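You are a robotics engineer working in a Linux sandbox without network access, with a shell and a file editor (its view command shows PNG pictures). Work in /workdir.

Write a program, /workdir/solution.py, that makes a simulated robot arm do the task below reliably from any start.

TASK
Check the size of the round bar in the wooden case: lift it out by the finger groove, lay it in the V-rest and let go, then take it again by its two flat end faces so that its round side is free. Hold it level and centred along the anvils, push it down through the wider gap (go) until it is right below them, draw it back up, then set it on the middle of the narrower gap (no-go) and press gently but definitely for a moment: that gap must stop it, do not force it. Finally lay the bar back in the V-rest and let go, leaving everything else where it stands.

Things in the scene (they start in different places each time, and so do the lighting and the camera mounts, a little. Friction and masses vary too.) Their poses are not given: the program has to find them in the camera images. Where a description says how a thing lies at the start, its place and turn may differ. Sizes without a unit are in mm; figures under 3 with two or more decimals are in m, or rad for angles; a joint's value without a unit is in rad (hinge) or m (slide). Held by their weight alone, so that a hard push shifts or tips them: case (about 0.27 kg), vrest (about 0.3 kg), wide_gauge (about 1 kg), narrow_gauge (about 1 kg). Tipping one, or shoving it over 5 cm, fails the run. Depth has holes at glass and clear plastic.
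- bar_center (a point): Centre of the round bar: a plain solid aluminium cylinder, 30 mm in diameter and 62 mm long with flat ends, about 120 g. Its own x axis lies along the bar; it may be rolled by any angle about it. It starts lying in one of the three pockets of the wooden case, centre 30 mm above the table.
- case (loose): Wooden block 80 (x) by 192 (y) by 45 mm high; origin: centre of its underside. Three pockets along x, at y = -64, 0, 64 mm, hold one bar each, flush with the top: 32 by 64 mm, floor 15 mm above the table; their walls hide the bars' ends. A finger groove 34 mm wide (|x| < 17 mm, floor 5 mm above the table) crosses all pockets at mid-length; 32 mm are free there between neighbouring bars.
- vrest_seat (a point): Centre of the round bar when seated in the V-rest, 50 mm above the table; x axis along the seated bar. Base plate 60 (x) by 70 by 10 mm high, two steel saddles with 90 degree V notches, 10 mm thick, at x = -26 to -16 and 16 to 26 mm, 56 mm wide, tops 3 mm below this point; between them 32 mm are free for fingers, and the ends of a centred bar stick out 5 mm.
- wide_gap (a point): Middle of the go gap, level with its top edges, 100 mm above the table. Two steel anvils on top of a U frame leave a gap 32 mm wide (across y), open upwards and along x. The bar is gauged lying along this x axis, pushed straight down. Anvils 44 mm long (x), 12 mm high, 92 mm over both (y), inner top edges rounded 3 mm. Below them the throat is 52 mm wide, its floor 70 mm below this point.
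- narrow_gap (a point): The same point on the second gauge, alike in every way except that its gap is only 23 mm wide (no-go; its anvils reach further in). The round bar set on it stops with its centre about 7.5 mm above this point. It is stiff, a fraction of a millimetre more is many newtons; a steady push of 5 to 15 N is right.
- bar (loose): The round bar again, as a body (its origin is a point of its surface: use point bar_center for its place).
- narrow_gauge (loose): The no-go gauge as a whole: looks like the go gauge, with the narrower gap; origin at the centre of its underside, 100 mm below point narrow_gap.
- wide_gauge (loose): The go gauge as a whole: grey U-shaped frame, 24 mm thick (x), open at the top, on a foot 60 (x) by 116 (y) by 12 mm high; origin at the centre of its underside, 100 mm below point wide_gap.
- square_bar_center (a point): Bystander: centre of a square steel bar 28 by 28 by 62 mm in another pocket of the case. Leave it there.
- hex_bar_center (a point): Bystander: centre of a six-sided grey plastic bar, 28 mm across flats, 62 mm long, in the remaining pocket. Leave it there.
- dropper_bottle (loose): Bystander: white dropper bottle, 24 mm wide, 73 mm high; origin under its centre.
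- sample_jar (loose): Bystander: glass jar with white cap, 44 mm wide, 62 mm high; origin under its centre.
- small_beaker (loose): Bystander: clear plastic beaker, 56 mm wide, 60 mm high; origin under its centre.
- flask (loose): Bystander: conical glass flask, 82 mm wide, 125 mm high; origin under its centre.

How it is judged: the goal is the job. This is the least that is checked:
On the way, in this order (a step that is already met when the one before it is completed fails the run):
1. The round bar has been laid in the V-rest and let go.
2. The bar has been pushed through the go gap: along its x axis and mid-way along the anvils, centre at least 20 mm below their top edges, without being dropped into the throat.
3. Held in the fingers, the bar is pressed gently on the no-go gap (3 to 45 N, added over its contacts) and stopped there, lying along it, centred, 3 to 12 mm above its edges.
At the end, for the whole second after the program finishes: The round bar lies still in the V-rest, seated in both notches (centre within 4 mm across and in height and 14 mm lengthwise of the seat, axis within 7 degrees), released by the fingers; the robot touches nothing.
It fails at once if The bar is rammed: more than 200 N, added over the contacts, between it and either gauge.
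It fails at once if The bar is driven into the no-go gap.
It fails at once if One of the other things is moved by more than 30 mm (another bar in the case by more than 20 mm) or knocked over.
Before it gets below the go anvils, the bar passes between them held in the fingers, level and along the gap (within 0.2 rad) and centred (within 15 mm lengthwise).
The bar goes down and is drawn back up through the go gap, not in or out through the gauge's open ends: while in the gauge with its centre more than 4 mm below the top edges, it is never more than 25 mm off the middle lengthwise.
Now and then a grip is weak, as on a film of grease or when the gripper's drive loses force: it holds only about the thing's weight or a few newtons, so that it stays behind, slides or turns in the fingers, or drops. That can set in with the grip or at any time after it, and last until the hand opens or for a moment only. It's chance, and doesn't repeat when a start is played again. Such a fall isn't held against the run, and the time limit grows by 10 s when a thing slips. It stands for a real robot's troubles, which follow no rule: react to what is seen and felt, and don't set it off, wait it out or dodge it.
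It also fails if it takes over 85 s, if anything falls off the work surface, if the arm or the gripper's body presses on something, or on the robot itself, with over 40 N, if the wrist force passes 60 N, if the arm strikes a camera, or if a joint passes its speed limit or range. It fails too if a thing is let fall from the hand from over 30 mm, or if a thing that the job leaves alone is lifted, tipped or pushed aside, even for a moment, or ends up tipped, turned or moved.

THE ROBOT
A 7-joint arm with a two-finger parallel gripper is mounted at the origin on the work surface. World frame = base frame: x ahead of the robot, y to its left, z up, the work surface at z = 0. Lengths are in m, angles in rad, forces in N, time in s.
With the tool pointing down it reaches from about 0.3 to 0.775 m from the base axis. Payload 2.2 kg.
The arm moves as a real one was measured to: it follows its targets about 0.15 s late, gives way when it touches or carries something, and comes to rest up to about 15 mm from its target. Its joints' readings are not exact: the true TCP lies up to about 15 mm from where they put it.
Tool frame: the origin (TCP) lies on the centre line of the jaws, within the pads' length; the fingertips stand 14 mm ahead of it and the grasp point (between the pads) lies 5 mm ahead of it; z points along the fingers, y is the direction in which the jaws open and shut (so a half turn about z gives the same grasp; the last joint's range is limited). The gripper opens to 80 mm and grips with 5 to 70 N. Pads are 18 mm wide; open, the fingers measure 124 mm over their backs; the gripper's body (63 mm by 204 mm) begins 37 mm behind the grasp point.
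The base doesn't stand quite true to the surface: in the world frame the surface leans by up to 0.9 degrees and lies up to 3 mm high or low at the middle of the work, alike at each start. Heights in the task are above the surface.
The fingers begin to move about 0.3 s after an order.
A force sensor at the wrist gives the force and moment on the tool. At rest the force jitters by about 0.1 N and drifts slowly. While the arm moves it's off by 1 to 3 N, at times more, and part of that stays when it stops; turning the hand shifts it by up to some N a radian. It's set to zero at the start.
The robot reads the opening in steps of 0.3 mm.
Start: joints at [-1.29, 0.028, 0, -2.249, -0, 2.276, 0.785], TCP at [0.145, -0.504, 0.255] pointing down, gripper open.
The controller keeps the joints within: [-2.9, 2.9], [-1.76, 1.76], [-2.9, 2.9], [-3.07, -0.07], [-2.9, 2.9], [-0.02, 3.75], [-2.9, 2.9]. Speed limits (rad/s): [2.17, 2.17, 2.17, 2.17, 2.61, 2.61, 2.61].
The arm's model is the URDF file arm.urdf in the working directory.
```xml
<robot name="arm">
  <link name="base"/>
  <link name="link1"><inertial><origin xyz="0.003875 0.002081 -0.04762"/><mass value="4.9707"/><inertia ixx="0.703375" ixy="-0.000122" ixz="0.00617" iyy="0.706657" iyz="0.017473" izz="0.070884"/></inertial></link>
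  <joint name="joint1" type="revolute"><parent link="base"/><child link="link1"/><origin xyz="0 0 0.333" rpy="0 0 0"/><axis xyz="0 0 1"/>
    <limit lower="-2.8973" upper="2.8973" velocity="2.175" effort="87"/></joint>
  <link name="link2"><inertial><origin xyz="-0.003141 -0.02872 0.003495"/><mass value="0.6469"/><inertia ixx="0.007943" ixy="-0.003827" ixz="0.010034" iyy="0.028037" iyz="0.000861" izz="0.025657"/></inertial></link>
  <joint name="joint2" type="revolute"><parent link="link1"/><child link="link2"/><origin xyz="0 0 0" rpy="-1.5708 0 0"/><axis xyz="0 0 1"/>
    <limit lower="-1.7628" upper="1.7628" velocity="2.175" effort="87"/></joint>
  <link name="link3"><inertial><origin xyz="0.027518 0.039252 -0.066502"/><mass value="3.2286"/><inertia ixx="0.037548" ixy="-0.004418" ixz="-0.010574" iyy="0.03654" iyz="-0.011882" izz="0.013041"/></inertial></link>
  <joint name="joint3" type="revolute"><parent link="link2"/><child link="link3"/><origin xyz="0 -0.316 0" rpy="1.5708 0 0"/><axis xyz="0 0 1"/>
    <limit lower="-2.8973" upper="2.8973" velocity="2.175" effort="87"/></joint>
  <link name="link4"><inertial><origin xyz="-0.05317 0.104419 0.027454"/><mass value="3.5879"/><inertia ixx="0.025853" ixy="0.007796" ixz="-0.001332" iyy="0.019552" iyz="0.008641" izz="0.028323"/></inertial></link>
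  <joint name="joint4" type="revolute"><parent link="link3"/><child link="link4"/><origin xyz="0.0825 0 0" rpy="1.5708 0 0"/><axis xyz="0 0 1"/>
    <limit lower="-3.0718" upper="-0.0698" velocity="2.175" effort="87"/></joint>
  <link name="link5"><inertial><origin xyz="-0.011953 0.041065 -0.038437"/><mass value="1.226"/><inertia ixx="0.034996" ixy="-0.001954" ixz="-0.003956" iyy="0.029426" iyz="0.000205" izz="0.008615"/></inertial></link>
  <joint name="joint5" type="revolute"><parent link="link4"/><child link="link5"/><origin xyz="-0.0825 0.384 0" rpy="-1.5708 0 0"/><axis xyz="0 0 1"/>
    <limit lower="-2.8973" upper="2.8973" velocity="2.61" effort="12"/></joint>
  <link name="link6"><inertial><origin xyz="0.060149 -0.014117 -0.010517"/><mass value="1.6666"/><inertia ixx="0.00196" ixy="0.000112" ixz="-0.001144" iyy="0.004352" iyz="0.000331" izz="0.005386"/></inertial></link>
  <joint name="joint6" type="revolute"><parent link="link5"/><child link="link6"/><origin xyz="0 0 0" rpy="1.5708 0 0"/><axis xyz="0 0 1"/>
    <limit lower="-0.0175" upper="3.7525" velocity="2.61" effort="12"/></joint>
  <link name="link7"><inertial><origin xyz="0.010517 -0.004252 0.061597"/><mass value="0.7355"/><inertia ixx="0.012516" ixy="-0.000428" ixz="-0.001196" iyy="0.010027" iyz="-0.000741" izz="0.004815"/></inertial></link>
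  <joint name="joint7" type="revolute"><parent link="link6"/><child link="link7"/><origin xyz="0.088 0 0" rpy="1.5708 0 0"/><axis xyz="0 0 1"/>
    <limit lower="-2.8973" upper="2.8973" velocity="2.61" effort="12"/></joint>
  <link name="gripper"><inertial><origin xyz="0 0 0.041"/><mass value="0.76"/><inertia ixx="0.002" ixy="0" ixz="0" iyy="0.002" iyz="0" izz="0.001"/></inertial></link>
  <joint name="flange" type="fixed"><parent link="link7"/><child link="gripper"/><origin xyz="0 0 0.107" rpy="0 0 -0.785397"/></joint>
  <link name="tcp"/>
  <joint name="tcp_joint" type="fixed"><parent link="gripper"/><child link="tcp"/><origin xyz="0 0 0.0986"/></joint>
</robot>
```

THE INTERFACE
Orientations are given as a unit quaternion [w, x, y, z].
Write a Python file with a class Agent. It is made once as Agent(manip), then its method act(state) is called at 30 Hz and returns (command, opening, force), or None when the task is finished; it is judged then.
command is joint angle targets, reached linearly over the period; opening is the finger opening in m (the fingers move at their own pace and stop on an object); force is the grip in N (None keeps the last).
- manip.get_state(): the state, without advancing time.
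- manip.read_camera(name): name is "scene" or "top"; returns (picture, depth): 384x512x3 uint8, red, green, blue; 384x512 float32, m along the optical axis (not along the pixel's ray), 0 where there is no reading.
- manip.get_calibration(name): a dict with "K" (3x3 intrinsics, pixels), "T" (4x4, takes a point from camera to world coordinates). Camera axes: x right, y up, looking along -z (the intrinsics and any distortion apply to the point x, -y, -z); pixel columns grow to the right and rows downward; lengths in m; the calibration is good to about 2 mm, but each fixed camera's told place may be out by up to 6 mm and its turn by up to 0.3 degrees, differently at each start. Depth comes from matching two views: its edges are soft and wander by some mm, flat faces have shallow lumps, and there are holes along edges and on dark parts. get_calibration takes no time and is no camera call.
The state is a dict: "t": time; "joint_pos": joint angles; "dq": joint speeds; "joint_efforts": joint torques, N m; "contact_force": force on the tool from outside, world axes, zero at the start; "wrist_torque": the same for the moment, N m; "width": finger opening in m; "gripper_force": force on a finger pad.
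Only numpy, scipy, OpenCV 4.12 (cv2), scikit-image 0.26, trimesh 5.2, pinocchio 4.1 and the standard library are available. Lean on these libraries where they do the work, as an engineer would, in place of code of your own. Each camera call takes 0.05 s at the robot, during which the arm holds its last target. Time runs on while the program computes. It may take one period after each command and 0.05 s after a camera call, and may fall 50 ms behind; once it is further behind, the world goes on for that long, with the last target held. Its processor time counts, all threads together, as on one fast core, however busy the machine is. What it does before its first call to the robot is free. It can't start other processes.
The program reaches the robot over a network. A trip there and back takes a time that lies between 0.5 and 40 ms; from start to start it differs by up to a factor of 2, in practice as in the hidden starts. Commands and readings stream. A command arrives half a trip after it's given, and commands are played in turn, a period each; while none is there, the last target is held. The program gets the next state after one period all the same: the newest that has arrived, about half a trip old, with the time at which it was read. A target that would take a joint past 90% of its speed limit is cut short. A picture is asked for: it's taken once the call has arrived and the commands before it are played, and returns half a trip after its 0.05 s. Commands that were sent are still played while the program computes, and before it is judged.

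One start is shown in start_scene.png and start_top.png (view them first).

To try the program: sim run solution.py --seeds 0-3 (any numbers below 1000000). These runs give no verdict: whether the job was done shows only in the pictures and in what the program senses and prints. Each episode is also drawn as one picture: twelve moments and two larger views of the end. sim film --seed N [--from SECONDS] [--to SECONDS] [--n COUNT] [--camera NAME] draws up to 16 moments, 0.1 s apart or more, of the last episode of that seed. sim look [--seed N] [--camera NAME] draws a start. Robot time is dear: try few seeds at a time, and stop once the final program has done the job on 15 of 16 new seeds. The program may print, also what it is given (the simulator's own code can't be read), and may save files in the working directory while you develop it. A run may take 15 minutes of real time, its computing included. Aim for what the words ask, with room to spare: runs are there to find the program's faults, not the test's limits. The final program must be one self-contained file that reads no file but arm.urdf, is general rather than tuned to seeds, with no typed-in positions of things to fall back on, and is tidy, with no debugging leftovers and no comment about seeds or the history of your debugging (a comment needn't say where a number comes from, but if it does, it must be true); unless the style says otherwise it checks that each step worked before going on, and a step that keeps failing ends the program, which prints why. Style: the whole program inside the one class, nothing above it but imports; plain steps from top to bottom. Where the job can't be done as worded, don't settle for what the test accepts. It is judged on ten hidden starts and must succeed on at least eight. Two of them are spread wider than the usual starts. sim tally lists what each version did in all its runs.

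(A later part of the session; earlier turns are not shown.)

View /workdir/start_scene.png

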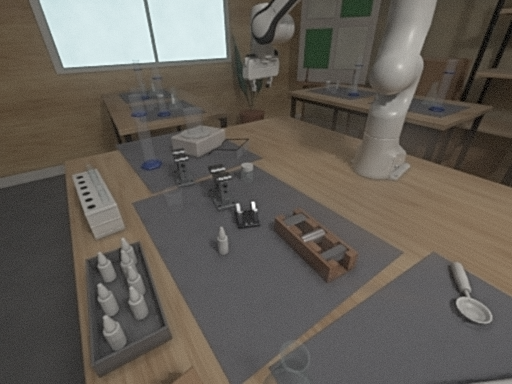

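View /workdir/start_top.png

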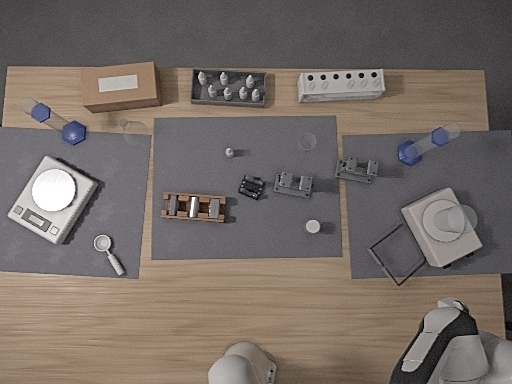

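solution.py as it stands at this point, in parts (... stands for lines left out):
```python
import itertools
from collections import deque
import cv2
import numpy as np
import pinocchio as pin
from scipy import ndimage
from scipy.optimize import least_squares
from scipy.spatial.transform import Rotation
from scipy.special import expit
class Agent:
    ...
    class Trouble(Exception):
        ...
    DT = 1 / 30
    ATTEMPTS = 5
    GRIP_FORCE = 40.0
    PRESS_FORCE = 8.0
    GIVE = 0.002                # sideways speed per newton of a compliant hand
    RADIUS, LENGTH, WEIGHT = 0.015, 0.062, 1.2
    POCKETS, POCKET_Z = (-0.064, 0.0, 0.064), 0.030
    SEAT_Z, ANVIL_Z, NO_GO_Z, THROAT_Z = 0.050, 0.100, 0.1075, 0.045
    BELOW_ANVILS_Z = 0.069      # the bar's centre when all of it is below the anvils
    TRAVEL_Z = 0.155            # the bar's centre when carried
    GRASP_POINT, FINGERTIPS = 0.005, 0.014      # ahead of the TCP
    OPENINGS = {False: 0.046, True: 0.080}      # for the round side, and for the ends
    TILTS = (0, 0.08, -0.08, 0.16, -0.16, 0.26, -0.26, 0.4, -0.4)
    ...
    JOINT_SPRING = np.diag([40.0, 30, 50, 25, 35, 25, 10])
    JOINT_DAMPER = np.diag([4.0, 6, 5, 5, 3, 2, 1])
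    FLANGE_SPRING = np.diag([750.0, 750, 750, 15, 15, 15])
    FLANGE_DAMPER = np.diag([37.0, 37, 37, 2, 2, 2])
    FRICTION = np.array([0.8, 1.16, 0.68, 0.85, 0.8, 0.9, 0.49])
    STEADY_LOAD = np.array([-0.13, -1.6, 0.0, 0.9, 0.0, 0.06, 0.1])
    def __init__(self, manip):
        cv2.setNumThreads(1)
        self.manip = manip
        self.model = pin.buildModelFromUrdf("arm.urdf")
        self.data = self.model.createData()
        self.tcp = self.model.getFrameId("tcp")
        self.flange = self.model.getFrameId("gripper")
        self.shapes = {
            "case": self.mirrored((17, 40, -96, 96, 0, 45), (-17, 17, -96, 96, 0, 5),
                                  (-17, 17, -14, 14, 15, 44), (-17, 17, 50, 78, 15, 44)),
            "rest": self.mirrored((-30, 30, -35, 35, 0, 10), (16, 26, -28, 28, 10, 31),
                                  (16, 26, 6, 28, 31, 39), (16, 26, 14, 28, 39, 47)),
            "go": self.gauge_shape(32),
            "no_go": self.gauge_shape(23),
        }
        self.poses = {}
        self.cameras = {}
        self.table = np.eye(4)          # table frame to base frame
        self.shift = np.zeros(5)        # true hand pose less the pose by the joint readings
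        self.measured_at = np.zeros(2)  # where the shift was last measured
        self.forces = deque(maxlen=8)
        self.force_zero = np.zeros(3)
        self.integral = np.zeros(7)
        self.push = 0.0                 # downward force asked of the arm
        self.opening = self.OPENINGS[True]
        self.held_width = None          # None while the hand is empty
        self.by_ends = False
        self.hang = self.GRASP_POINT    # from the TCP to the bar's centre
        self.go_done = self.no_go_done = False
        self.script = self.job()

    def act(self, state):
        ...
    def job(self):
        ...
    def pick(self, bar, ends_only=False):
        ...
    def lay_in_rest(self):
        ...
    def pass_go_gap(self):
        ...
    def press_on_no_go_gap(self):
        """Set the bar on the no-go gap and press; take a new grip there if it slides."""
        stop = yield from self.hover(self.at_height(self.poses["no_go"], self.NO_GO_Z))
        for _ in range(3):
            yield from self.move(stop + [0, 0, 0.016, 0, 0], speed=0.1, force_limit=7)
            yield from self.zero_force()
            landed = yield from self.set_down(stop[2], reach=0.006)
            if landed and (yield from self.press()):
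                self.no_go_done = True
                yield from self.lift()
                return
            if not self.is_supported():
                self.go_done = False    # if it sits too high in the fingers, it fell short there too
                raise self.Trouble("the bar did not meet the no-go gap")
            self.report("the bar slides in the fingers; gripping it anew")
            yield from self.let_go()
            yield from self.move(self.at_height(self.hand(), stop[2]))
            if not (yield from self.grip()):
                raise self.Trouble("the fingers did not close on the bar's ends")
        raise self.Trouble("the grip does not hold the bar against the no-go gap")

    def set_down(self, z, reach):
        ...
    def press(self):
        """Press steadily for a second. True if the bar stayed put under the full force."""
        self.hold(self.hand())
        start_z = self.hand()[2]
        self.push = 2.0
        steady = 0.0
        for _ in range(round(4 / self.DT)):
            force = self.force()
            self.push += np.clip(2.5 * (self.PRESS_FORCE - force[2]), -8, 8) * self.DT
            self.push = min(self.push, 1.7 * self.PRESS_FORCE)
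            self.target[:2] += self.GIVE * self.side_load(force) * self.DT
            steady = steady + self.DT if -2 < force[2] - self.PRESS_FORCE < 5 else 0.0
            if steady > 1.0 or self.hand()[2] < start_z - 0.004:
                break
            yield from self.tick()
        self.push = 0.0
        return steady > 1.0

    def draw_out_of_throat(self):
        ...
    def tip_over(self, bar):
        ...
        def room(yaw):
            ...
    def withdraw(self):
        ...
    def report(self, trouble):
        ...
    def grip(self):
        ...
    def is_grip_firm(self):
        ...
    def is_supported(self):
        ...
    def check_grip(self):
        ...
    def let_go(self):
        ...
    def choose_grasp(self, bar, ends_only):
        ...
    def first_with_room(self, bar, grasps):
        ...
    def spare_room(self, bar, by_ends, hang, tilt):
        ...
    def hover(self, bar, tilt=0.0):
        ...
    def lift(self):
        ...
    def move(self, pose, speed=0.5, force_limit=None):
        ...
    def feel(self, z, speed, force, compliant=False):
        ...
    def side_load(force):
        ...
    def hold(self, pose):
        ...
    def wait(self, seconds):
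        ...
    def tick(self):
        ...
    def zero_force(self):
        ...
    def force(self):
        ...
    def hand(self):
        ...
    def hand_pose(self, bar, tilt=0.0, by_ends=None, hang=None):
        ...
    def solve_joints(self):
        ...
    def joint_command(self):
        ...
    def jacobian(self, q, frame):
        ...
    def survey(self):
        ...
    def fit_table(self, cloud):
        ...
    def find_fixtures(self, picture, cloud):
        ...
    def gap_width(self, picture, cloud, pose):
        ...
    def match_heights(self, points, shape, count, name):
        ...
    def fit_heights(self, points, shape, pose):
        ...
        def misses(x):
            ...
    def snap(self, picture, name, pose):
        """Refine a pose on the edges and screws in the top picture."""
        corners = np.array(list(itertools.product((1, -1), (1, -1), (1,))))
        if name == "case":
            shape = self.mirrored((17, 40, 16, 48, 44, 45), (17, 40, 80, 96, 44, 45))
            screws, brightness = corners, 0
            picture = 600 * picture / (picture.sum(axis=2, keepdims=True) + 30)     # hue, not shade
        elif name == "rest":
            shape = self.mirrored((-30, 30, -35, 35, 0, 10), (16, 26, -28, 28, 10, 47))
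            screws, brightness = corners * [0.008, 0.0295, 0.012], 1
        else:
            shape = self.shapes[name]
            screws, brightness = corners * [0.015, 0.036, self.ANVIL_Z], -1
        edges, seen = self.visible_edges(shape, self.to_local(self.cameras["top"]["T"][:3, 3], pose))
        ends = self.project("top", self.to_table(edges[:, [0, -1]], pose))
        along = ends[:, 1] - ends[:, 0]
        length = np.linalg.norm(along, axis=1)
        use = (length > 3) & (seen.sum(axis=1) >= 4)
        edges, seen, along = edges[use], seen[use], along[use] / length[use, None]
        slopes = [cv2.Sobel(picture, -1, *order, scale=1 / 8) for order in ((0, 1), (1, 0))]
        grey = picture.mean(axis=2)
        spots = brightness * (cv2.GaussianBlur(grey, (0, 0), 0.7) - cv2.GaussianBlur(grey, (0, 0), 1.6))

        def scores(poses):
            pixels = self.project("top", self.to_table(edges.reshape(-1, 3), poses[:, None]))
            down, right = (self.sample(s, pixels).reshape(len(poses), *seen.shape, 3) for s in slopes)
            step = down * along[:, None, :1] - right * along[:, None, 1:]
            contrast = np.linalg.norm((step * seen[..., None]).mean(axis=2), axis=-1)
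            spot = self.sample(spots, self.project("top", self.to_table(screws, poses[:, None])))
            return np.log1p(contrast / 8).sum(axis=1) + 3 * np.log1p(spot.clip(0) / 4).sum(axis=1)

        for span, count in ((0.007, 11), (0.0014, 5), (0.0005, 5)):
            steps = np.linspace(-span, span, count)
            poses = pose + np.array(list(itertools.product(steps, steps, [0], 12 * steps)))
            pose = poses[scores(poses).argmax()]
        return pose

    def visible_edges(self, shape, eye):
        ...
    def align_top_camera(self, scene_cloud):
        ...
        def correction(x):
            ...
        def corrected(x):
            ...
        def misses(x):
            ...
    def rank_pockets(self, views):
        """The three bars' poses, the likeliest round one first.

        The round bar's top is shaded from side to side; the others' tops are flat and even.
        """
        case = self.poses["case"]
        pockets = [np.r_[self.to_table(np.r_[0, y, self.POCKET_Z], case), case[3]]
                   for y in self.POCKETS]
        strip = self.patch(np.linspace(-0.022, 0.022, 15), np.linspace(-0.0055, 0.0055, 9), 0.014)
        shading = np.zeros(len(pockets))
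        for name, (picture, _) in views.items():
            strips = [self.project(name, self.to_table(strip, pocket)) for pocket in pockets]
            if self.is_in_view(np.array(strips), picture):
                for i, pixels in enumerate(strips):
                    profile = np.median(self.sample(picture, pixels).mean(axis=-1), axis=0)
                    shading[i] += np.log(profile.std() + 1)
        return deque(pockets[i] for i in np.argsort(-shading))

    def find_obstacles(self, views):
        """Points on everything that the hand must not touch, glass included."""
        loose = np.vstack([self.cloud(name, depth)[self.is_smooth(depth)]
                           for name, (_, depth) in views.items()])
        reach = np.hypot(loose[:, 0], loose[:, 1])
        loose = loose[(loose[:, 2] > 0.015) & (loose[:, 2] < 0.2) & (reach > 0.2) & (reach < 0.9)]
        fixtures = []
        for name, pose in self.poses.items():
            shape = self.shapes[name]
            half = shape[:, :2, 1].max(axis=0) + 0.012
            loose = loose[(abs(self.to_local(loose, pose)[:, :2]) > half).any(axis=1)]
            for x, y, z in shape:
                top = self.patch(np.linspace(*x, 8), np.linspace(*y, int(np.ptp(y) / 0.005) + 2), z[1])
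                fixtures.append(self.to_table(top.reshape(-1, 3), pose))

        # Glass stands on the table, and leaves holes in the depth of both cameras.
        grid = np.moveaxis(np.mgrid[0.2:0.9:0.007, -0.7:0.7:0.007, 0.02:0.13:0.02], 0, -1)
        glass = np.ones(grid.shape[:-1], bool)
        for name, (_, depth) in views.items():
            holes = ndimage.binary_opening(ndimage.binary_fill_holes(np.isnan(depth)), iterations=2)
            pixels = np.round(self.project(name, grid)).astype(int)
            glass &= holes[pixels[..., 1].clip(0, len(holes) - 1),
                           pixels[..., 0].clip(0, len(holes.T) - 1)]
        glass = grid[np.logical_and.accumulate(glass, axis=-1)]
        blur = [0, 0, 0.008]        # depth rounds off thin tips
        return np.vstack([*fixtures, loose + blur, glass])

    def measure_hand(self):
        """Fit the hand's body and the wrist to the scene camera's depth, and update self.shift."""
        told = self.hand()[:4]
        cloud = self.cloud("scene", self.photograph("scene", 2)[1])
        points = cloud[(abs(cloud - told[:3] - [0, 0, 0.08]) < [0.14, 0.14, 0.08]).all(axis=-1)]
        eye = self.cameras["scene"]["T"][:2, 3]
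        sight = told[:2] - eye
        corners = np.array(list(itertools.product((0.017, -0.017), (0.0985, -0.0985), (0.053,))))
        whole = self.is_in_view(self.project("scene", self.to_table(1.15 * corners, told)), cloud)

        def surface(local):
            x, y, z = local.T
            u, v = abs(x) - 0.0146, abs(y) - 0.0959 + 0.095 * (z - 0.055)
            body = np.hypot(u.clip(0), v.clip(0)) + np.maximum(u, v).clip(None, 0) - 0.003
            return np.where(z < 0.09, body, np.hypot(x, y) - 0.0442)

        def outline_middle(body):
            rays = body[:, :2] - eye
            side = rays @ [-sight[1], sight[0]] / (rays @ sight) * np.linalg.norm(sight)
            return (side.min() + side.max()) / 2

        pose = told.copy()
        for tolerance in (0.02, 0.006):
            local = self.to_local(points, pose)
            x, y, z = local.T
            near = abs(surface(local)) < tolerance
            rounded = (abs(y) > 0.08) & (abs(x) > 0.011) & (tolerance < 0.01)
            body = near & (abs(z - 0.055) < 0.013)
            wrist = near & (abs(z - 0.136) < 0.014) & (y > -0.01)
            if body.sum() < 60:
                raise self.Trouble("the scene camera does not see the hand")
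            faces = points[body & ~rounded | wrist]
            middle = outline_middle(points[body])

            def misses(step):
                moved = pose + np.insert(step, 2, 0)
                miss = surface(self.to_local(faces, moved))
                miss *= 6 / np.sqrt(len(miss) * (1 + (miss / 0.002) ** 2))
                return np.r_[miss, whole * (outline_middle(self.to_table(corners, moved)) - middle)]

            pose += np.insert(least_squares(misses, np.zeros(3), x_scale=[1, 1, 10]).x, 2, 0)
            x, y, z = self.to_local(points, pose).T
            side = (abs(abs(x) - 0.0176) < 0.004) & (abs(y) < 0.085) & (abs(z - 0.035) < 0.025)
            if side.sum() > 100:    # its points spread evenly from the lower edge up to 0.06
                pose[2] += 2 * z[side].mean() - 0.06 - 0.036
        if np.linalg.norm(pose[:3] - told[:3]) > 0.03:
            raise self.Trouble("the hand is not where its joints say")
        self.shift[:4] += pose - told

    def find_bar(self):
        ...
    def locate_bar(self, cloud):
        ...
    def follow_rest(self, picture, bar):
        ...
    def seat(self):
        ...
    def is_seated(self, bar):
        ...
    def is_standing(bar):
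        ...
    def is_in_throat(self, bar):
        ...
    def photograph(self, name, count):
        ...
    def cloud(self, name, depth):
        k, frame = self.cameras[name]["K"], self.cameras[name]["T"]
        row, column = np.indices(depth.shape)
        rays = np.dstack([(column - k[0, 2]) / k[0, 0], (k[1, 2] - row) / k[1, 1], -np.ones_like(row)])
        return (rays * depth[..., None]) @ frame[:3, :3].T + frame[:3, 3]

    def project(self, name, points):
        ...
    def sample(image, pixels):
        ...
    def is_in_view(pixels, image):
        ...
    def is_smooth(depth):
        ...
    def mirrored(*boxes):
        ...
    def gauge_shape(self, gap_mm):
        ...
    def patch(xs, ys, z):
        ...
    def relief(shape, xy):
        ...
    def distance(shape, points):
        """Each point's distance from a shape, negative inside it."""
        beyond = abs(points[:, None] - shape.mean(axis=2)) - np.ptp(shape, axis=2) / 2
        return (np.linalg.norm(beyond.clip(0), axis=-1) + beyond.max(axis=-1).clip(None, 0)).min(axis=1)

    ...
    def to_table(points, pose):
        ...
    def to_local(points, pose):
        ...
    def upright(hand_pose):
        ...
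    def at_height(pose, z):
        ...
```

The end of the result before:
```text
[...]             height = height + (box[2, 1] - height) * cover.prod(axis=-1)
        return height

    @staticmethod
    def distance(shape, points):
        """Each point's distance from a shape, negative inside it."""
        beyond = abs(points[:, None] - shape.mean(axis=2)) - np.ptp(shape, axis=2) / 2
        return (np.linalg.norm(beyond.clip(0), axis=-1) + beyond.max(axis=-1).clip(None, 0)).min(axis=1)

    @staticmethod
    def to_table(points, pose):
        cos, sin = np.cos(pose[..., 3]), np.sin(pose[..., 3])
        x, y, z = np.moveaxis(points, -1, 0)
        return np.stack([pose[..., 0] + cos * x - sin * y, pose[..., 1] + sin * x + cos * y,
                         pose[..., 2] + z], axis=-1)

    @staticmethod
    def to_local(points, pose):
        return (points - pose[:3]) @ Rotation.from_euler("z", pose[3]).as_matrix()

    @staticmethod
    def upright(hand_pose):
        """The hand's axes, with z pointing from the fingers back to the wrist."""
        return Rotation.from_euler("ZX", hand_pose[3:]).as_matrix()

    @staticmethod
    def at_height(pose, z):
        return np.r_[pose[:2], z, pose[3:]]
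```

```bash
cd /workdir; python - <<'E'
s=open('solution.py').read()
def rep(a,b):
    global s
    assert s.count(a)==1,a
    s=s.replace(a,b)
rep('''                self.go_done = False    # if it sits too high in the fingers, it fell short there too
''','''                # A bar that has ridden up in the fingers may have fallen short in the go gap too.
                self.go_done = False
''')
rep('''        self.push = 0.0
        self.hold(self.hand())
        if not self.held_width:
''','''        self.push = 0.0
        self.measured_at = np.zeros(2)
        self.hold(self.hand())
        if not self.held_width:
''')
rep('''        edges, seen = self.visible_edges(shape, self.to_local(self.cameras["top"]["T"][:3, 3], pose))
''','''        eye = self.to_local(self.cameras["top"]["T"][:3, 3], pose)
        edges, seen = self.visible_edges(shape, eye)
''')
rep('''        spots = brightness * (cv2.GaussianBlur(grey, (0, 0), 0.7) - cv2.GaussianBlur(grey, (0, 0), 1.6))
''','''        spots = brightness * (ndimage.gaussian_filter(grey, 0.7) - ndimage.gaussian_filter(grey, 1.6))
'''.replace('''        spots = brightness * (ndimage.gaussian_filter(grey, 0.7) - ndimage.gaussian_filter(grey, 1.6))
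''','''        sharp, soft = (cv2.GaussianBlur(grey, (0, 0), sigma) for sigma in (0.7, 1.6))
        spots = brightness * (sharp - soft)
'''))
rep('''            down, right = (self.sample(s, pixels).reshape(len(poses), *seen.shape, 3) for s in slopes)
''','''            down, right = (self.sample(slope, pixels).reshape(-1, *seen.shape, 3)
                           for slope in slopes)
''')
rep('''                top = self.patch(np.linspace(*x, 8), np.linspace(*y, int(np.ptp(y) / 0.005) + 2), z[1])
''','''                rows = int(np.ptp(y) / 0.005) + 2
                top = self.patch(np.linspace(*x, 8), np.linspace(*y, rows), z[1])
''')
rep('''        rays = np.dstack([(column - k[0, 2]) / k[0, 0], (k[1, 2] - row) / k[1, 1], -np.ones_like(row)])
''','''        right, up = (column - k[0, 2]) / k[0, 0], (k[1, 2] - row) / k[1, 1]
        rays = np.dstack([right, up, -np.ones_like(up)])
''')
rep('''        return (np.linalg.norm(beyond.clip(0), axis=-1) + beyond.max(axis=-1).clip(None, 0)).min(axis=1)
''','''        outside, inside = np.linalg.norm(beyond.clip(0), axis=-1), beyond.max(axis=-1).clip(None, 0)
        return (outside + inside).min(axis=1)
''')
rep('''        """Fit the hand's body and the wrist to the scene camera's depth, and update self.shift."""
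''','''        """Fit the hand to the scene camera's depth, and update self.shift.

        As that camera sees it, the lower body is a rounded box, 35 by 198 mm at 55 mm above the
        TCP and tapering upwards, with flat sides from 36 mm up; the wrist is 88 mm thick.
        """
''')
open('solution.py','w').write(s)
E
awk 'length>100{print FNR": "length}' solution.py; python dev/t1.py | tail -2; sed -n 315,560p solution.py; sim run solution.py --seeds 100-103
```

```text
44.377 2.0 [35.2 24.5] [5.9 2.7 1.6] (0.005, 0) 0 0.022 [ 3.   5.  -2.  16.7] [ 0.2 -0.4 -0.  -1.2 -0.2  0.9  0.2 -0.4]
[ 0.1  0.3  0.4 -1.7 -0.2  0.2 -0.3  0. ] [0.2 0.4 0.5 0.9 0.5 0.3 0.5 0.4]
        self.opening = self.OPENINGS[self.by_ends]
        for _ in range(60):
            yield from self.tick()
            if self.state["width"] > self.opening - 0.004:
                return
        raise self.Trouble("the fingers do not open")

    def choose_grasp(self, bar, ends_only):
        """The plainest grasp that keeps the hand clear: (by ends, hang, tilt).

        The hand's body is long, so beside tall things it tilts about the bar or grips higher up.
        """
        if not 0.27 < np.hypot(*bar[:2]) < 0.79:
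            raise self.Trouble("the bar is out of reach")
        if self.is_in_throat(bar):      # the fingertips reach only the top of its ends
            return True, 0.0235, 0.0
        grasps = []
        if not ends_only:
            grasps += [(False, self.GRASP_POINT + rise, tilt)
                       for rise in (0, 0.004) for tilt in self.TILTS]
        if bar is not self.pockets[0]:
            grasps += [(True, self.GRASP_POINT + rise, 0.0)
                       for rise in (0.004, 0.008, 0.012, 0.015, 0.017)]
        return self.first_with_room(bar, grasps)

    def first_with_room(self, bar, grasps):
        """The first grasp with the full margin, or else the roomiest one."""
        room = []
        for grasp in grasps:
            by_ends = grasp[0]      # such a grasp cannot tilt, so it must suit the V-rest too
            places = [bar, self.seat()] if by_ends else [bar]
            room.append(min(self.spare_room(place, *grasp) for place in places))
            if room[-1] >= 0:
                break
        if max(room) < -0.005:
            raise self.Trouble("there is no room for the hand")
        return grasps[int(np.argmax(room))]

    def spare_room(self, bar, by_ends, hang, tilt):
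        """The hand's least distance from obstacles on its way down to this grasp, less a margin."""
        pose = self.hand_pose(bar, tilt, by_ends, hang)
        near = self.obstacles[np.linalg.norm(self.obstacles[:, :2] - pose[:2], axis=1) < 0.14]
        near = near[(abs(self.to_local(near, bar)) > [0.018, 0.018, 0.016]).any(axis=1)]
        swept = np.vstack([near - [0, 0, height] for height in np.arange(0, 0.1, 0.012)])
        steps = np.arange(-0.12, 0.12, 0.005)
        table = self.patch(pose[0] + steps, pose[1] + steps, 0).reshape(-1, 3)
        points = (np.vstack([swept[swept[:, 2] > 0], table]) - pose[:3]) @ self.upright(pose)
        half = 500 * self.OPENINGS[by_ends]
        body = self.mirrored((-31.5, 31.5, -102, 102, 32, 200))
        fingers = self.mirrored((-9, 9, half, half + 15, -14, 8), (-11, 11, half, half + 22, 8, 32))
        return min(self.distance(body, points).min() - 0.006,
                   self.distance(fingers, points).min() - 0.002)

    # ------------------------------------------------------------------ moving

    def hover(self, bar, tilt=0.0):
        """Travel to above a pose of the bar and measure there where the hand really is.

        Returns the hand pose, straight below, that holds the bar at that pose.
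        """
        above = self.hand_pose(self.at_height(bar, self.TRAVEL_Z))
        yield from self.move(above)
        yield from self.zero_force()
        if np.linalg.norm(bar[:2] - self.measured_at) > 0.02:
            self.measure_hand()
            self.measured_at = bar[:2]
        goal = self.hand_pose(bar, tilt)
        yield from self.move(self.at_height(goal, above[2]))
        return goal

    def lift(self):
        pose = self.target + self.shift
        yield from self.move(self.at_height(pose, self.TRAVEL_Z + self.hang), speed=0.2)

    def move(self, pose, speed=0.5, force_limit=None):
        """Move smoothly to a hand pose; long moves swing round the base."""
        ends = np.array([self.target, pose - self.shift])
        length = np.linalg.norm(ends[1, :3] - ends[0, :3])
        ends[:, :2] = np.c_[np.hypot(ends[:, 0], ends[:, 1]), np.arctan2(ends[:, 1], ends[:, 0])]
        step = ends[1] - ends[0]
        turn = max(abs(step[1]), abs(step[3] - step[1]), 3 * abs(step[4]))
        duration = max(1.9 * length / speed, 1.9 * turn / 1.7, 2.4 * np.sqrt(length), 0.2)
        for u in np.linspace(0, 1, int(duration / self.DT) + 2)[1:]:
            radius, bearing, *rest = ends[0] + step * u ** 3 * (10 - 15 * u + 6 * u * u)
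            self.target = np.r_[radius * np.cos(bearing), radius * np.sin(bearing), rest]
            yield
            if force_limit and np.linalg.norm(self.force()) > force_limit:
                raise self.Trouble("the hand ran into something")
        self.check_grip()

    def feel(self, z, speed, force, compliant=False):
        """Creep up or down to height z, pushing with no more than about the given force.

        A compliant hand gives way sideways, so that a gap or a notch guides the bar.
        True on arrival, False if something stops the hand squarely.
        """
        z -= self.shift[2]
        direction = np.sign(z - self.target[2])
        velocity = np.array([0.0, 0.0, 0.5 * direction * speed])
        blocked = 0
        for _ in range(int((abs(z - self.target[2]) / speed + 4) / self.DT)):
            felt = self.force()
            against = -direction * felt[2]
            side = self.side_load(felt) * compliant
            pace = np.clip(1.3 * (1 - (against + np.linalg.norm(side)) / force), -0.3, 1)
            velocity += 0.5 * (np.r_[self.GIVE * side, direction * speed * pace] - velocity)
            if direction * (self.target[2] + velocity[2] * self.DT - z) >= 0:
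                return True
            self.target[:3] += velocity * self.DT
            blocked = blocked + 1 if against > 0.7 * force and np.linalg.norm(side) < 0.4 else 0
            if blocked > 5:
                break
            yield from self.tick()
        return False

    @staticmethod
    def side_load(force):
        """The level force beyond the sensor's noise."""
        return np.clip(force[:2] - np.clip(force[:2], -0.5, 0.5), -4, 4)

    def hold(self, pose):
        """Make a nearby pose the target at once, as if the hand were at rest there."""
        self.target = pose - self.shift
        self.plan.extend([self.solve_joints()] * len(self.plan))

    def wait(self, seconds):
        for _ in range(round(seconds / self.DT)):
            yield from self.tick()

    def tick(self):
        yield
        self.check_grip()

    def zero_force(self):
        yield from self.wait(0.4)
        self.force_zero = np.mean(self.forces, axis=0)

    def force(self):
        return np.mean(list(self.forces)[-3:], axis=0) - self.force_zero

    def hand(self):
        """Where the hand is now."""
        pin.framesForwardKinematics(self.model, self.data, self.state["joint_pos"])
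        frame = np.linalg.solve(self.table, self.data.oMf[self.tcp].homogeneous)
        yaw, _, tilt = Rotation.from_matrix(frame[:3, :3] * [1, -1, -1]).as_euler("ZYX")
        yaw += 2 * np.pi * np.round((self.target[3] - yaw) / (2 * np.pi))
        return np.r_[frame[:3, 3], yaw, tilt] + self.shift

    def hand_pose(self, bar, tilt=0.0, by_ends=None, hang=None):
        """The hand pose that holds the bar at the given pose, with little turn of the wrist."""
        by_ends = self.by_ends if by_ends is None else by_ends
        hang = self.hang if hang is None else hang
        yaws = bar[3] + np.pi * (np.arange(-2, 3) + by_ends / 2)
        wrist = np.pi / 4 + np.arctan2(bar[1], bar[0]) - yaws
        cost = abs(wrist - self.plan[0][6]) + 0.4 * abs(wrist) + 10 * (abs(wrist) > 2.6)
        pose = np.r_[bar[:3], yaws[cost.argmin()], tilt]
        pose[:3] += hang * self.upright(pose)[:, 2]
        return pose

    def solve_joints(self):
        """The joint angles for self.target, with the third joint left as it is."""
        goal = self.table[:3, :3] @ self.target[:3] + self.table[:3, 3]
        turn = self.table[:3, :3] @ self.upright(self.target) * [1, -1, -1]
        q = self.plan[0].copy()
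        moving = [0, 1, 3, 4, 5, 6]
        for _ in range(3):
            pin.framesForwardKinematics(self.model, self.data, q)
            frame = self.data.oMf[self.tcp]
            miss = np.r_[goal - frame.translation, pin.log3(turn @ frame.rotation.T)]
            q[moving] += np.linalg.solve(self.jacobian(q, self.tcp)[:, moving], miss)
        return q

    def joint_command(self):
        """Joint targets that make the soft, sticky arm follow self.target closely."""
        q, plan = self.solve_joints(), self.plan
        plan.appendleft(q)
        speed = (plan[0] - plan[1]) / self.DT
        acceleration = (plan[0] - 2 * plan[1] + plan[2]) / self.DT ** 2
        error = (plan[3] + plan[4]) / 2 - self.state["joint_pos"]   # the arm follows late
        creep = np.clip(error / 0.002, -1, 1) * (abs(error) > 0.0003)
        self.integral = np.clip(self.integral + 0.5 * creep * self.DT, -0.4, 0.4)
        unstick = 0.9 * np.clip(speed / 0.005 + error / 0.001, -1, 1)
        flange = self.jacobian(q, self.flange)
        spring = self.JOINT_SPRING + flange.T @ self.FLANGE_SPRING @ flange
        damper = self.JOINT_DAMPER + flange.T @ self.FLANGE_DAMPER @ flange
        inertia = pin.crba(self.model, self.data, q) + 0.1 * np.eye(7)
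        upward = (self.WEIGHT if self.held_width else 0.0) - self.push
        torque = (self.STEADY_LOAD + self.FRICTION * (unstick + self.integral) + damper @ speed
                  + inertia @ acceleration + self.jacobian(q, self.tcp)[2] * upward)
        return q + np.linalg.solve(spring, torque)

    def jacobian(self, q, frame):
        return pin.computeFrameJacobian(self.model, self.data, q, frame, pin.LOCAL_WORLD_ALIGNED)

    # ------------------------------------------------------------------ seeing

    def survey(self):
        """Find the table, the case, the V-rest, the gauges, the round bar and all obstacles."""
        views = {}
        for name in ("top", "scene"):
            self.cameras[name] = dict(self.manip.get_calibration(name))
            picture, depth = self.photograph(name, 4)
            self.table = self.fit_table(self.cloud(name, depth))
            self.cameras[name]["T"] = np.linalg.solve(self.table, self.cameras[name]["T"])
            views[name] = picture, depth
        picture, depth = views["top"]
        self.find_fixtures(picture, self.cloud("top", depth))
        self.align_top_camera(self.cloud("scene", views["scene"][1]))
        self.first_cloud = self.cloud("top", depth)
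        self.pockets = self.rank_pockets(views)
        self.obstacles = self.find_obstacles(views)

        self.plan = deque([self.state["joint_pos"]] * 5, maxlen=5)
        self.target = np.zeros(5)
        self.target = self.hand()

    def fit_table(self, cloud):
        """The frame of the work surface, as one camera sees it."""
        points = cloud[::3, ::3].reshape(-1, 3)
        middle = np.array([0.5, 0.0, 0.0])
        points = points[(abs(points - middle) < [0.25, 0.4, 0.03]).all(axis=1)] - middle
        terms = np.c_[points[:, :2], np.ones(len(points))]
        flat = np.ones(len(points), bool)
        for tolerance in (0.01, 0.005, 0.003, 0.003, 0.003):
            plane = np.linalg.lstsq(terms[flat], points[flat, 2], rcond=None)[0]
            flat = abs(terms @ plane - points[:, 2]) < tolerance
        frame = np.eye(4)
        frame[:3, :3] = Rotation.from_rotvec([plane[1], -plane[0], 0]).as_matrix()
        frame[:3, 3] = middle + [0, 0, plane[2]] - frame[:3, :3] @ middle
        return frame

    def find_fixtures(self, picture, cloud):
        """Match each shape to the heights seen from above, then snap it to the picture."""
        points = cloud[np.isfinite(cloud[..., 2])]
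        for name in ("case", "rest"):
            rough, = self.match_heights(points, self.shapes[name], 1, name)
            fitted = self.fit_heights(points, self.shapes[name], rough)
            self.poses[name] = self.snap(picture, name, fitted)

        gauges = []
        either = self.gauge_shape(27.5)
        for rough in self.match_heights(points, either, 2, "gauge"):
            fitted = self.fit_heights(points, either, rough)
            anvils = abs(self.to_local(points, fitted) - [0, 0, 0.1]) < [0.035, 0.06, 0.012]
            fitted[:2] = (fitted[:2] + points[anvils.all(axis=1), :2].mean(axis=0)) / 2
            gauges.append(self.snap(picture, "go", fitted))
seed 100: ran (50.17 s, 0.89 s of it while the program computed)
  peaks (forces smoothed over 0.04 s; joint_speed as a share of its limit): {'wrist_N': 6.39, 'joint_speed': 0.65}
  printed:
    Done: the bar passes the go gap and is stopped by the no-go gap.
seed 101: ran (48.97 s, 0.91 s of it while the program computed)
  peaks (forces smoothed over 0.04 s; joint_speed as a share of its limit): {'wrist_N': 7.15, 'joint_speed': 0.64}
  printed:
    Done: the bar passes the go gap and is stopped by the no-go gap.
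seed 102: ran (50.66 s, 0.9 s of it while the program computed)
  peaks (forces smoothed over 0.04 s; joint_speed as a share of its limit): {'wrist_N': 7.49, 'joint_speed': 0.64}
  printed:
    8.4 s: the grip is weak; gripping anew.
    Done: the bar passes the go gap and is stopped by the no-go gap.
seed 103: ran (48.53 s, 0.95 s of it while the program computed)
  peaks (forces smoothed over 0.04 s; joint_speed as a share of its limit): {'wrist_N': 7.02, 'joint_speed': 0.64}
  printed:
    Done: the bar passes the go gap and is stopped by the no-go gap.
seed 100 drawn, picture: /workdir/pics/film_56_100.png
seed 101 drawn, picture: /workdir/pics/film_56_101.png
seed 102 drawn, picture: /workdir/pics/film_56_102.png
seed 103 drawn, picture: /workdir/pics/film_56_103.png
4 run
```

```bash
cd /workdir; sim look --seed 100 --camera top; sim film --seed 100 --from 0 --to 0.1 --n 1 --camera top; ls -t pics | head -3; python -c "
import cv2,glob,os
for f in sorted(glob.glob('pics/*'),key=os.path.getmtime)[-3:]: print(f,cv2.imread(f).shape)"
```

View /workdir/pics/film_56_102.png

```text
picture: /workdir/pics/look_1.png
picture: /workdir/pics/part_3_100.png
part_3_100.png
look_1.png
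film_56_103.png
pics/film_56_103.png (1125, 1200, 3)
pics/look_1.png (384, 512, 3)
pics/part_3_100.png (450, 1200, 3)
```

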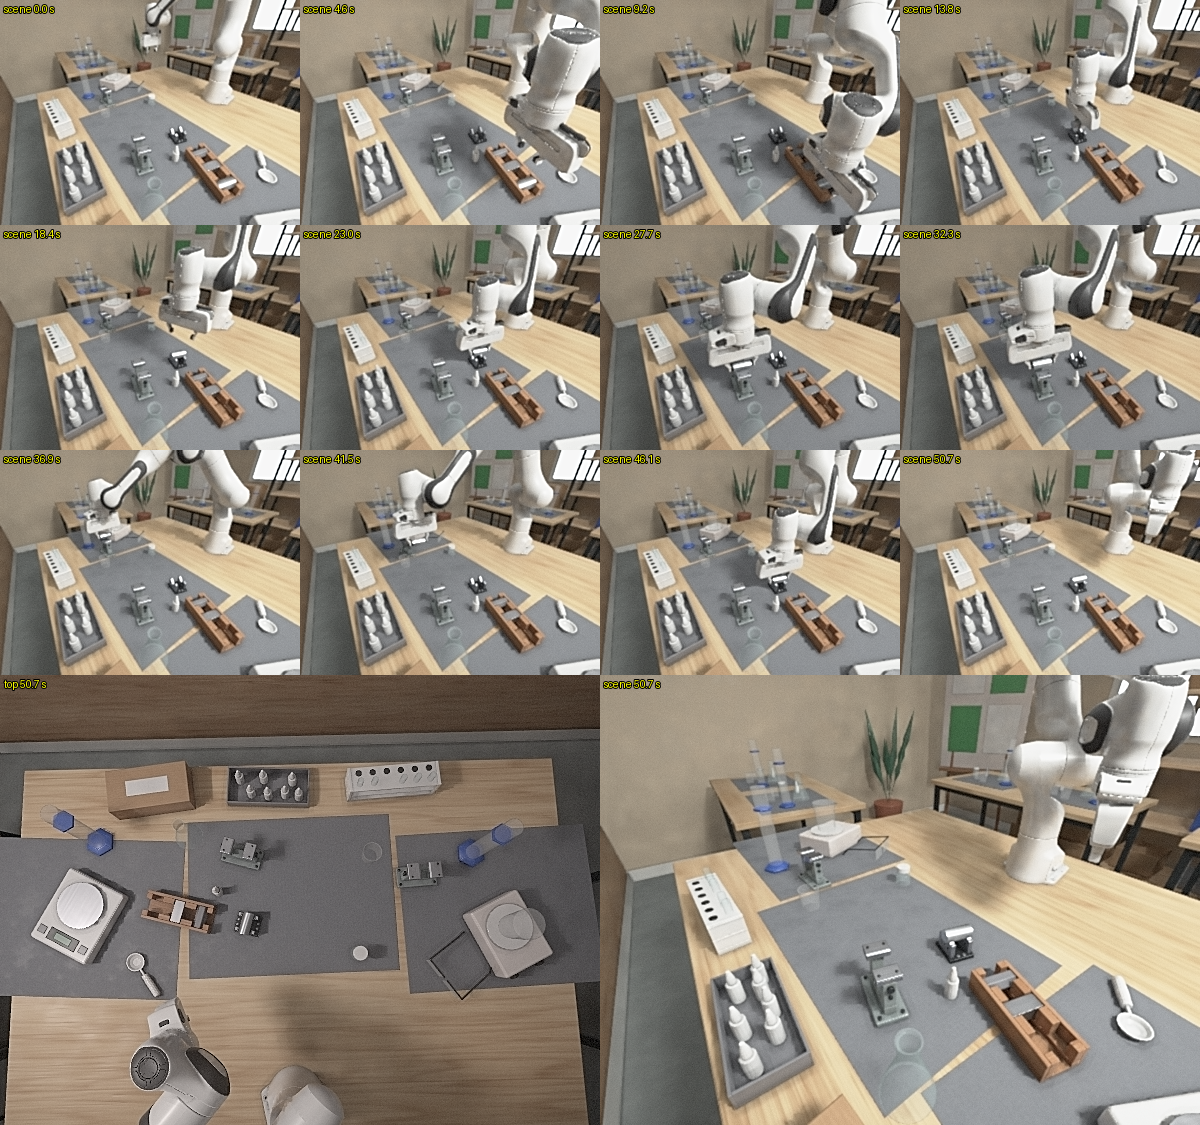

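```bash
cd /workdir; python - <<'E'
s=open('solution.py').read()
def rep(a,b):
    global s
    assert s.count(a)==1,a
    s=s.replace(a,b)
rep('''        yield from self.move(above)
        yield from self.zero_force()
        if np.linalg.norm(bar[:2] - self.measured_at) > 0.02:
            self.measure_hand()
            self.measured_at = bar[:2]
        goal = self.hand_pose(bar, tilt)
        yield from self.move(self.at_height(goal, above[2]))
        return goal
''','''        yield from self.move(self.nearest_in_view(above))
        yield from self.zero_force()
        if np.linalg.norm(bar[:2] - self.measured_at) > 0.02:
            self.measure_hand()
            self.measured_at = bar[:2]
        goal = self.hand_pose(bar, tilt)
        yield from self.move(self.at_height(goal, above[2]))
        return goal

    def nearest_in_view(self, pose):
        """A hand pose, moved towards the middle of the work until the scene camera sees it all."""
        body = np.array(list(itertools.product((-0.04, 0.04), (-0.115, 0.115), (0.02, 0.08))))
        inwards = np.r_[np.mean(list(self.poses.values()), axis=0)[:2] - pose[:2], 0, 0, 0]
        for share in np.linspace(0, 1, 21):
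            spot = pose + share * inwards
            if self.is_in_view(self.project("scene", self.to_table(body, spot))):
                break
        return spot
''')
rep('''        whole = self.is_in_view(self.project("scene", self.to_table(1.15 * corners, told)), cloud)
''','')
rep('whole * (outline_middle(self.to_table(corners, moved)) - middle)]','outline_middle(self.to_table(corners, moved)) - middle]')
rep('self.is_in_view(np.array(strips), picture)','self.is_in_view(np.array(strips))')
rep('''    @staticmethod
    def is_in_view(pixels, image):
        return bool(((pixels > 2) & (pixels < np.array(image.shape[1::-1]) - 3)).all())
''','''    @staticmethod
    def is_in_view(pixels):
        return ((pixels > 2) & (pixels < [509, 381])).all()
''')
open('solution.py','w').write(s)
E
cat > dev/t9.py <<'E'
import sys,glob,pickle; sys.path.insert(0,'.')
import numpy as np
from solution import Agent
np.set_printoptions(precision=3,suppress=True,linewidth=190)
class Fake:
    def __init__(s,d): s.d=d; s.i=0
    def get_calibration(s,n): return s.d[n]['cal']
    def read_camera(s,n): s.i+=1; return s.d[n]['fr'][s.i%4]
for fn in sorted(glob.glob('data/cap*')):
    a=Agent(Fake(pickle.load(open(fn,'rb')))); a.state=dict(joint_pos=np.array([-1.29,.028,0,-2.249,0,2.276,.785])); a.survey()
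    p=a.hand_pose(a.at_height(a.pockets[0],a.TRAVEL_Z)); print(p[:2],round(np.linalg.norm(a.nearest_in_view(p)-p),3),end=' | ')
print()
# a dry run of the reach and wrist limits at places beyond those seen so far
for x,y,yaw,e in((.34,.46,-.8,0),(.68,.38,.7,0),(.7,.36,-.7,0),(.62,-.46,.6,1),(.76,-.1,-.6,1),(.36,-.44,.6,1),(.36,0,-.6,1)):
    a.by_ends=bool(e); p=a.hand_pose(np.r_[x,y,a.TRAVEL_Z,yaw]); Q=[]
    for _ in a.move(p): a.state['joint_pos']=a.plan[3]; Q.append(a.joint_command())
    Q=np.array(Q); print((x,y,yaw),a.nearest_in_view(p)[:2],'speed %.2f'%(abs(np.diff(Q[2:],axis=0)).max(0)*30/a.model.velocityLimit).max(),'limit margin %.2f'%min((Q-a.model.lowerPositionLimit).min(),(a.model.upperPositionLimit-Q).min()))
E
python dev/t9.py; awk 'length>100{print FNR}' solution.py; sim run solution.py --seeds 200-203
```

```text
[0.499 0.36 ] 0.018 | [0.49  0.371] 0.02 | [0.601 0.31 ] 0.0 | [0.598 0.289] 0.0 | [0.606 0.263] 0.0 | [0.472 0.231] 0.0 | [0.588 0.206] 0.0 | [0.378 0.204] 0.0 | [0.472 0.232] 0.0 | [0.505 0.258] 0.0 | [0.495 0.366] 0.039 | [0.633 0.33 ] 0.0 | [0.534 0.246] 0.0 | [0.503 0.327] 0.0 | [0.47  0.307] 0.0 | [0.551 0.368] 0.046 | [0.461 0.346] 0.038 | [0.544 0.366] 0.022 | [0.454 0.262] 0.0 | [0.428 0.19 ] 0.0 | [0.597 0.348] 0.0 | [0.576 0.193] 0.0 | [0.505 0.333] 0.0 | [0.423 0.149] 0.0 | 
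(0.34, 0.46, -0.8) [0.381 0.308] speed 0.51 limit margin 0.80
(0.68, 0.38, 0.7) [0.66  0.337] speed 0.71 limit margin 0.78
(0.7, 0.36, -0.7) [0.667 0.299] speed 0.66 limit margin 0.74
(0.62, -0.46, 0.6) [ 0.62 -0.46] speed 0.30 limit margin 0.76
(0.76, -0.1, -0.6) [ 0.76 -0.1 ] speed 0.66 limit margin 0.84
(0.36, -0.44, 0.6) [ 0.36 -0.44] speed 0.45 limit margin 0.88
(0.36, 0, -0.6) [0.36 0.  ] speed 0.48 limit margin 0.20
seed 200: ran (48.03 s, 1.03 s of it while the program computed)
  peaks (forces smoothed over 0.04 s; joint_speed as a share of its limit): {'wrist_N': 6.45, 'joint_speed': 0.64}
  printed:
    Done: the bar passes the go gap and is stopped by the no-go gap.
seed 201: ran (48.06 s, 0.95 s of it while the program computed)
  peaks (forces smoothed over 0.04 s; joint_speed as a share of its limit): {'wrist_N': 6.39, 'joint_speed': 0.64}
  printed:
    Done: the bar passes the go gap and is stopped by the no-go gap.
seed 202: ran (50.02 s, 1.01 s of it while the program computed)
  peaks (forces smoothed over 0.04 s; joint_speed as a share of its limit): {'wrist_N': 6.8, 'joint_speed': 0.64}
  printed:
    Done: the bar passes the go gap and is stopped by the no-go gap.
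seed 203: ran (48.96 s, 1.02 s of it while the program computed)
  peaks (forces smoothed over 0.04 s; joint_speed as a share of its limit): {'wrist_N': 6.66, 'joint_speed': 0.63}
  printed:
    Done: the bar passes the go gap and is stopped by the no-go gap.
seed 200 drawn, picture: /workdir/pics/film_60_200.png
seed 201 drawn, picture: /workdir/pics/film_60_201.png
seed 202 drawn, picture: /workdir/pics/film_60_202.png
seed 203 drawn, picture: /workdir/pics/film_60_203.png
4 run
```

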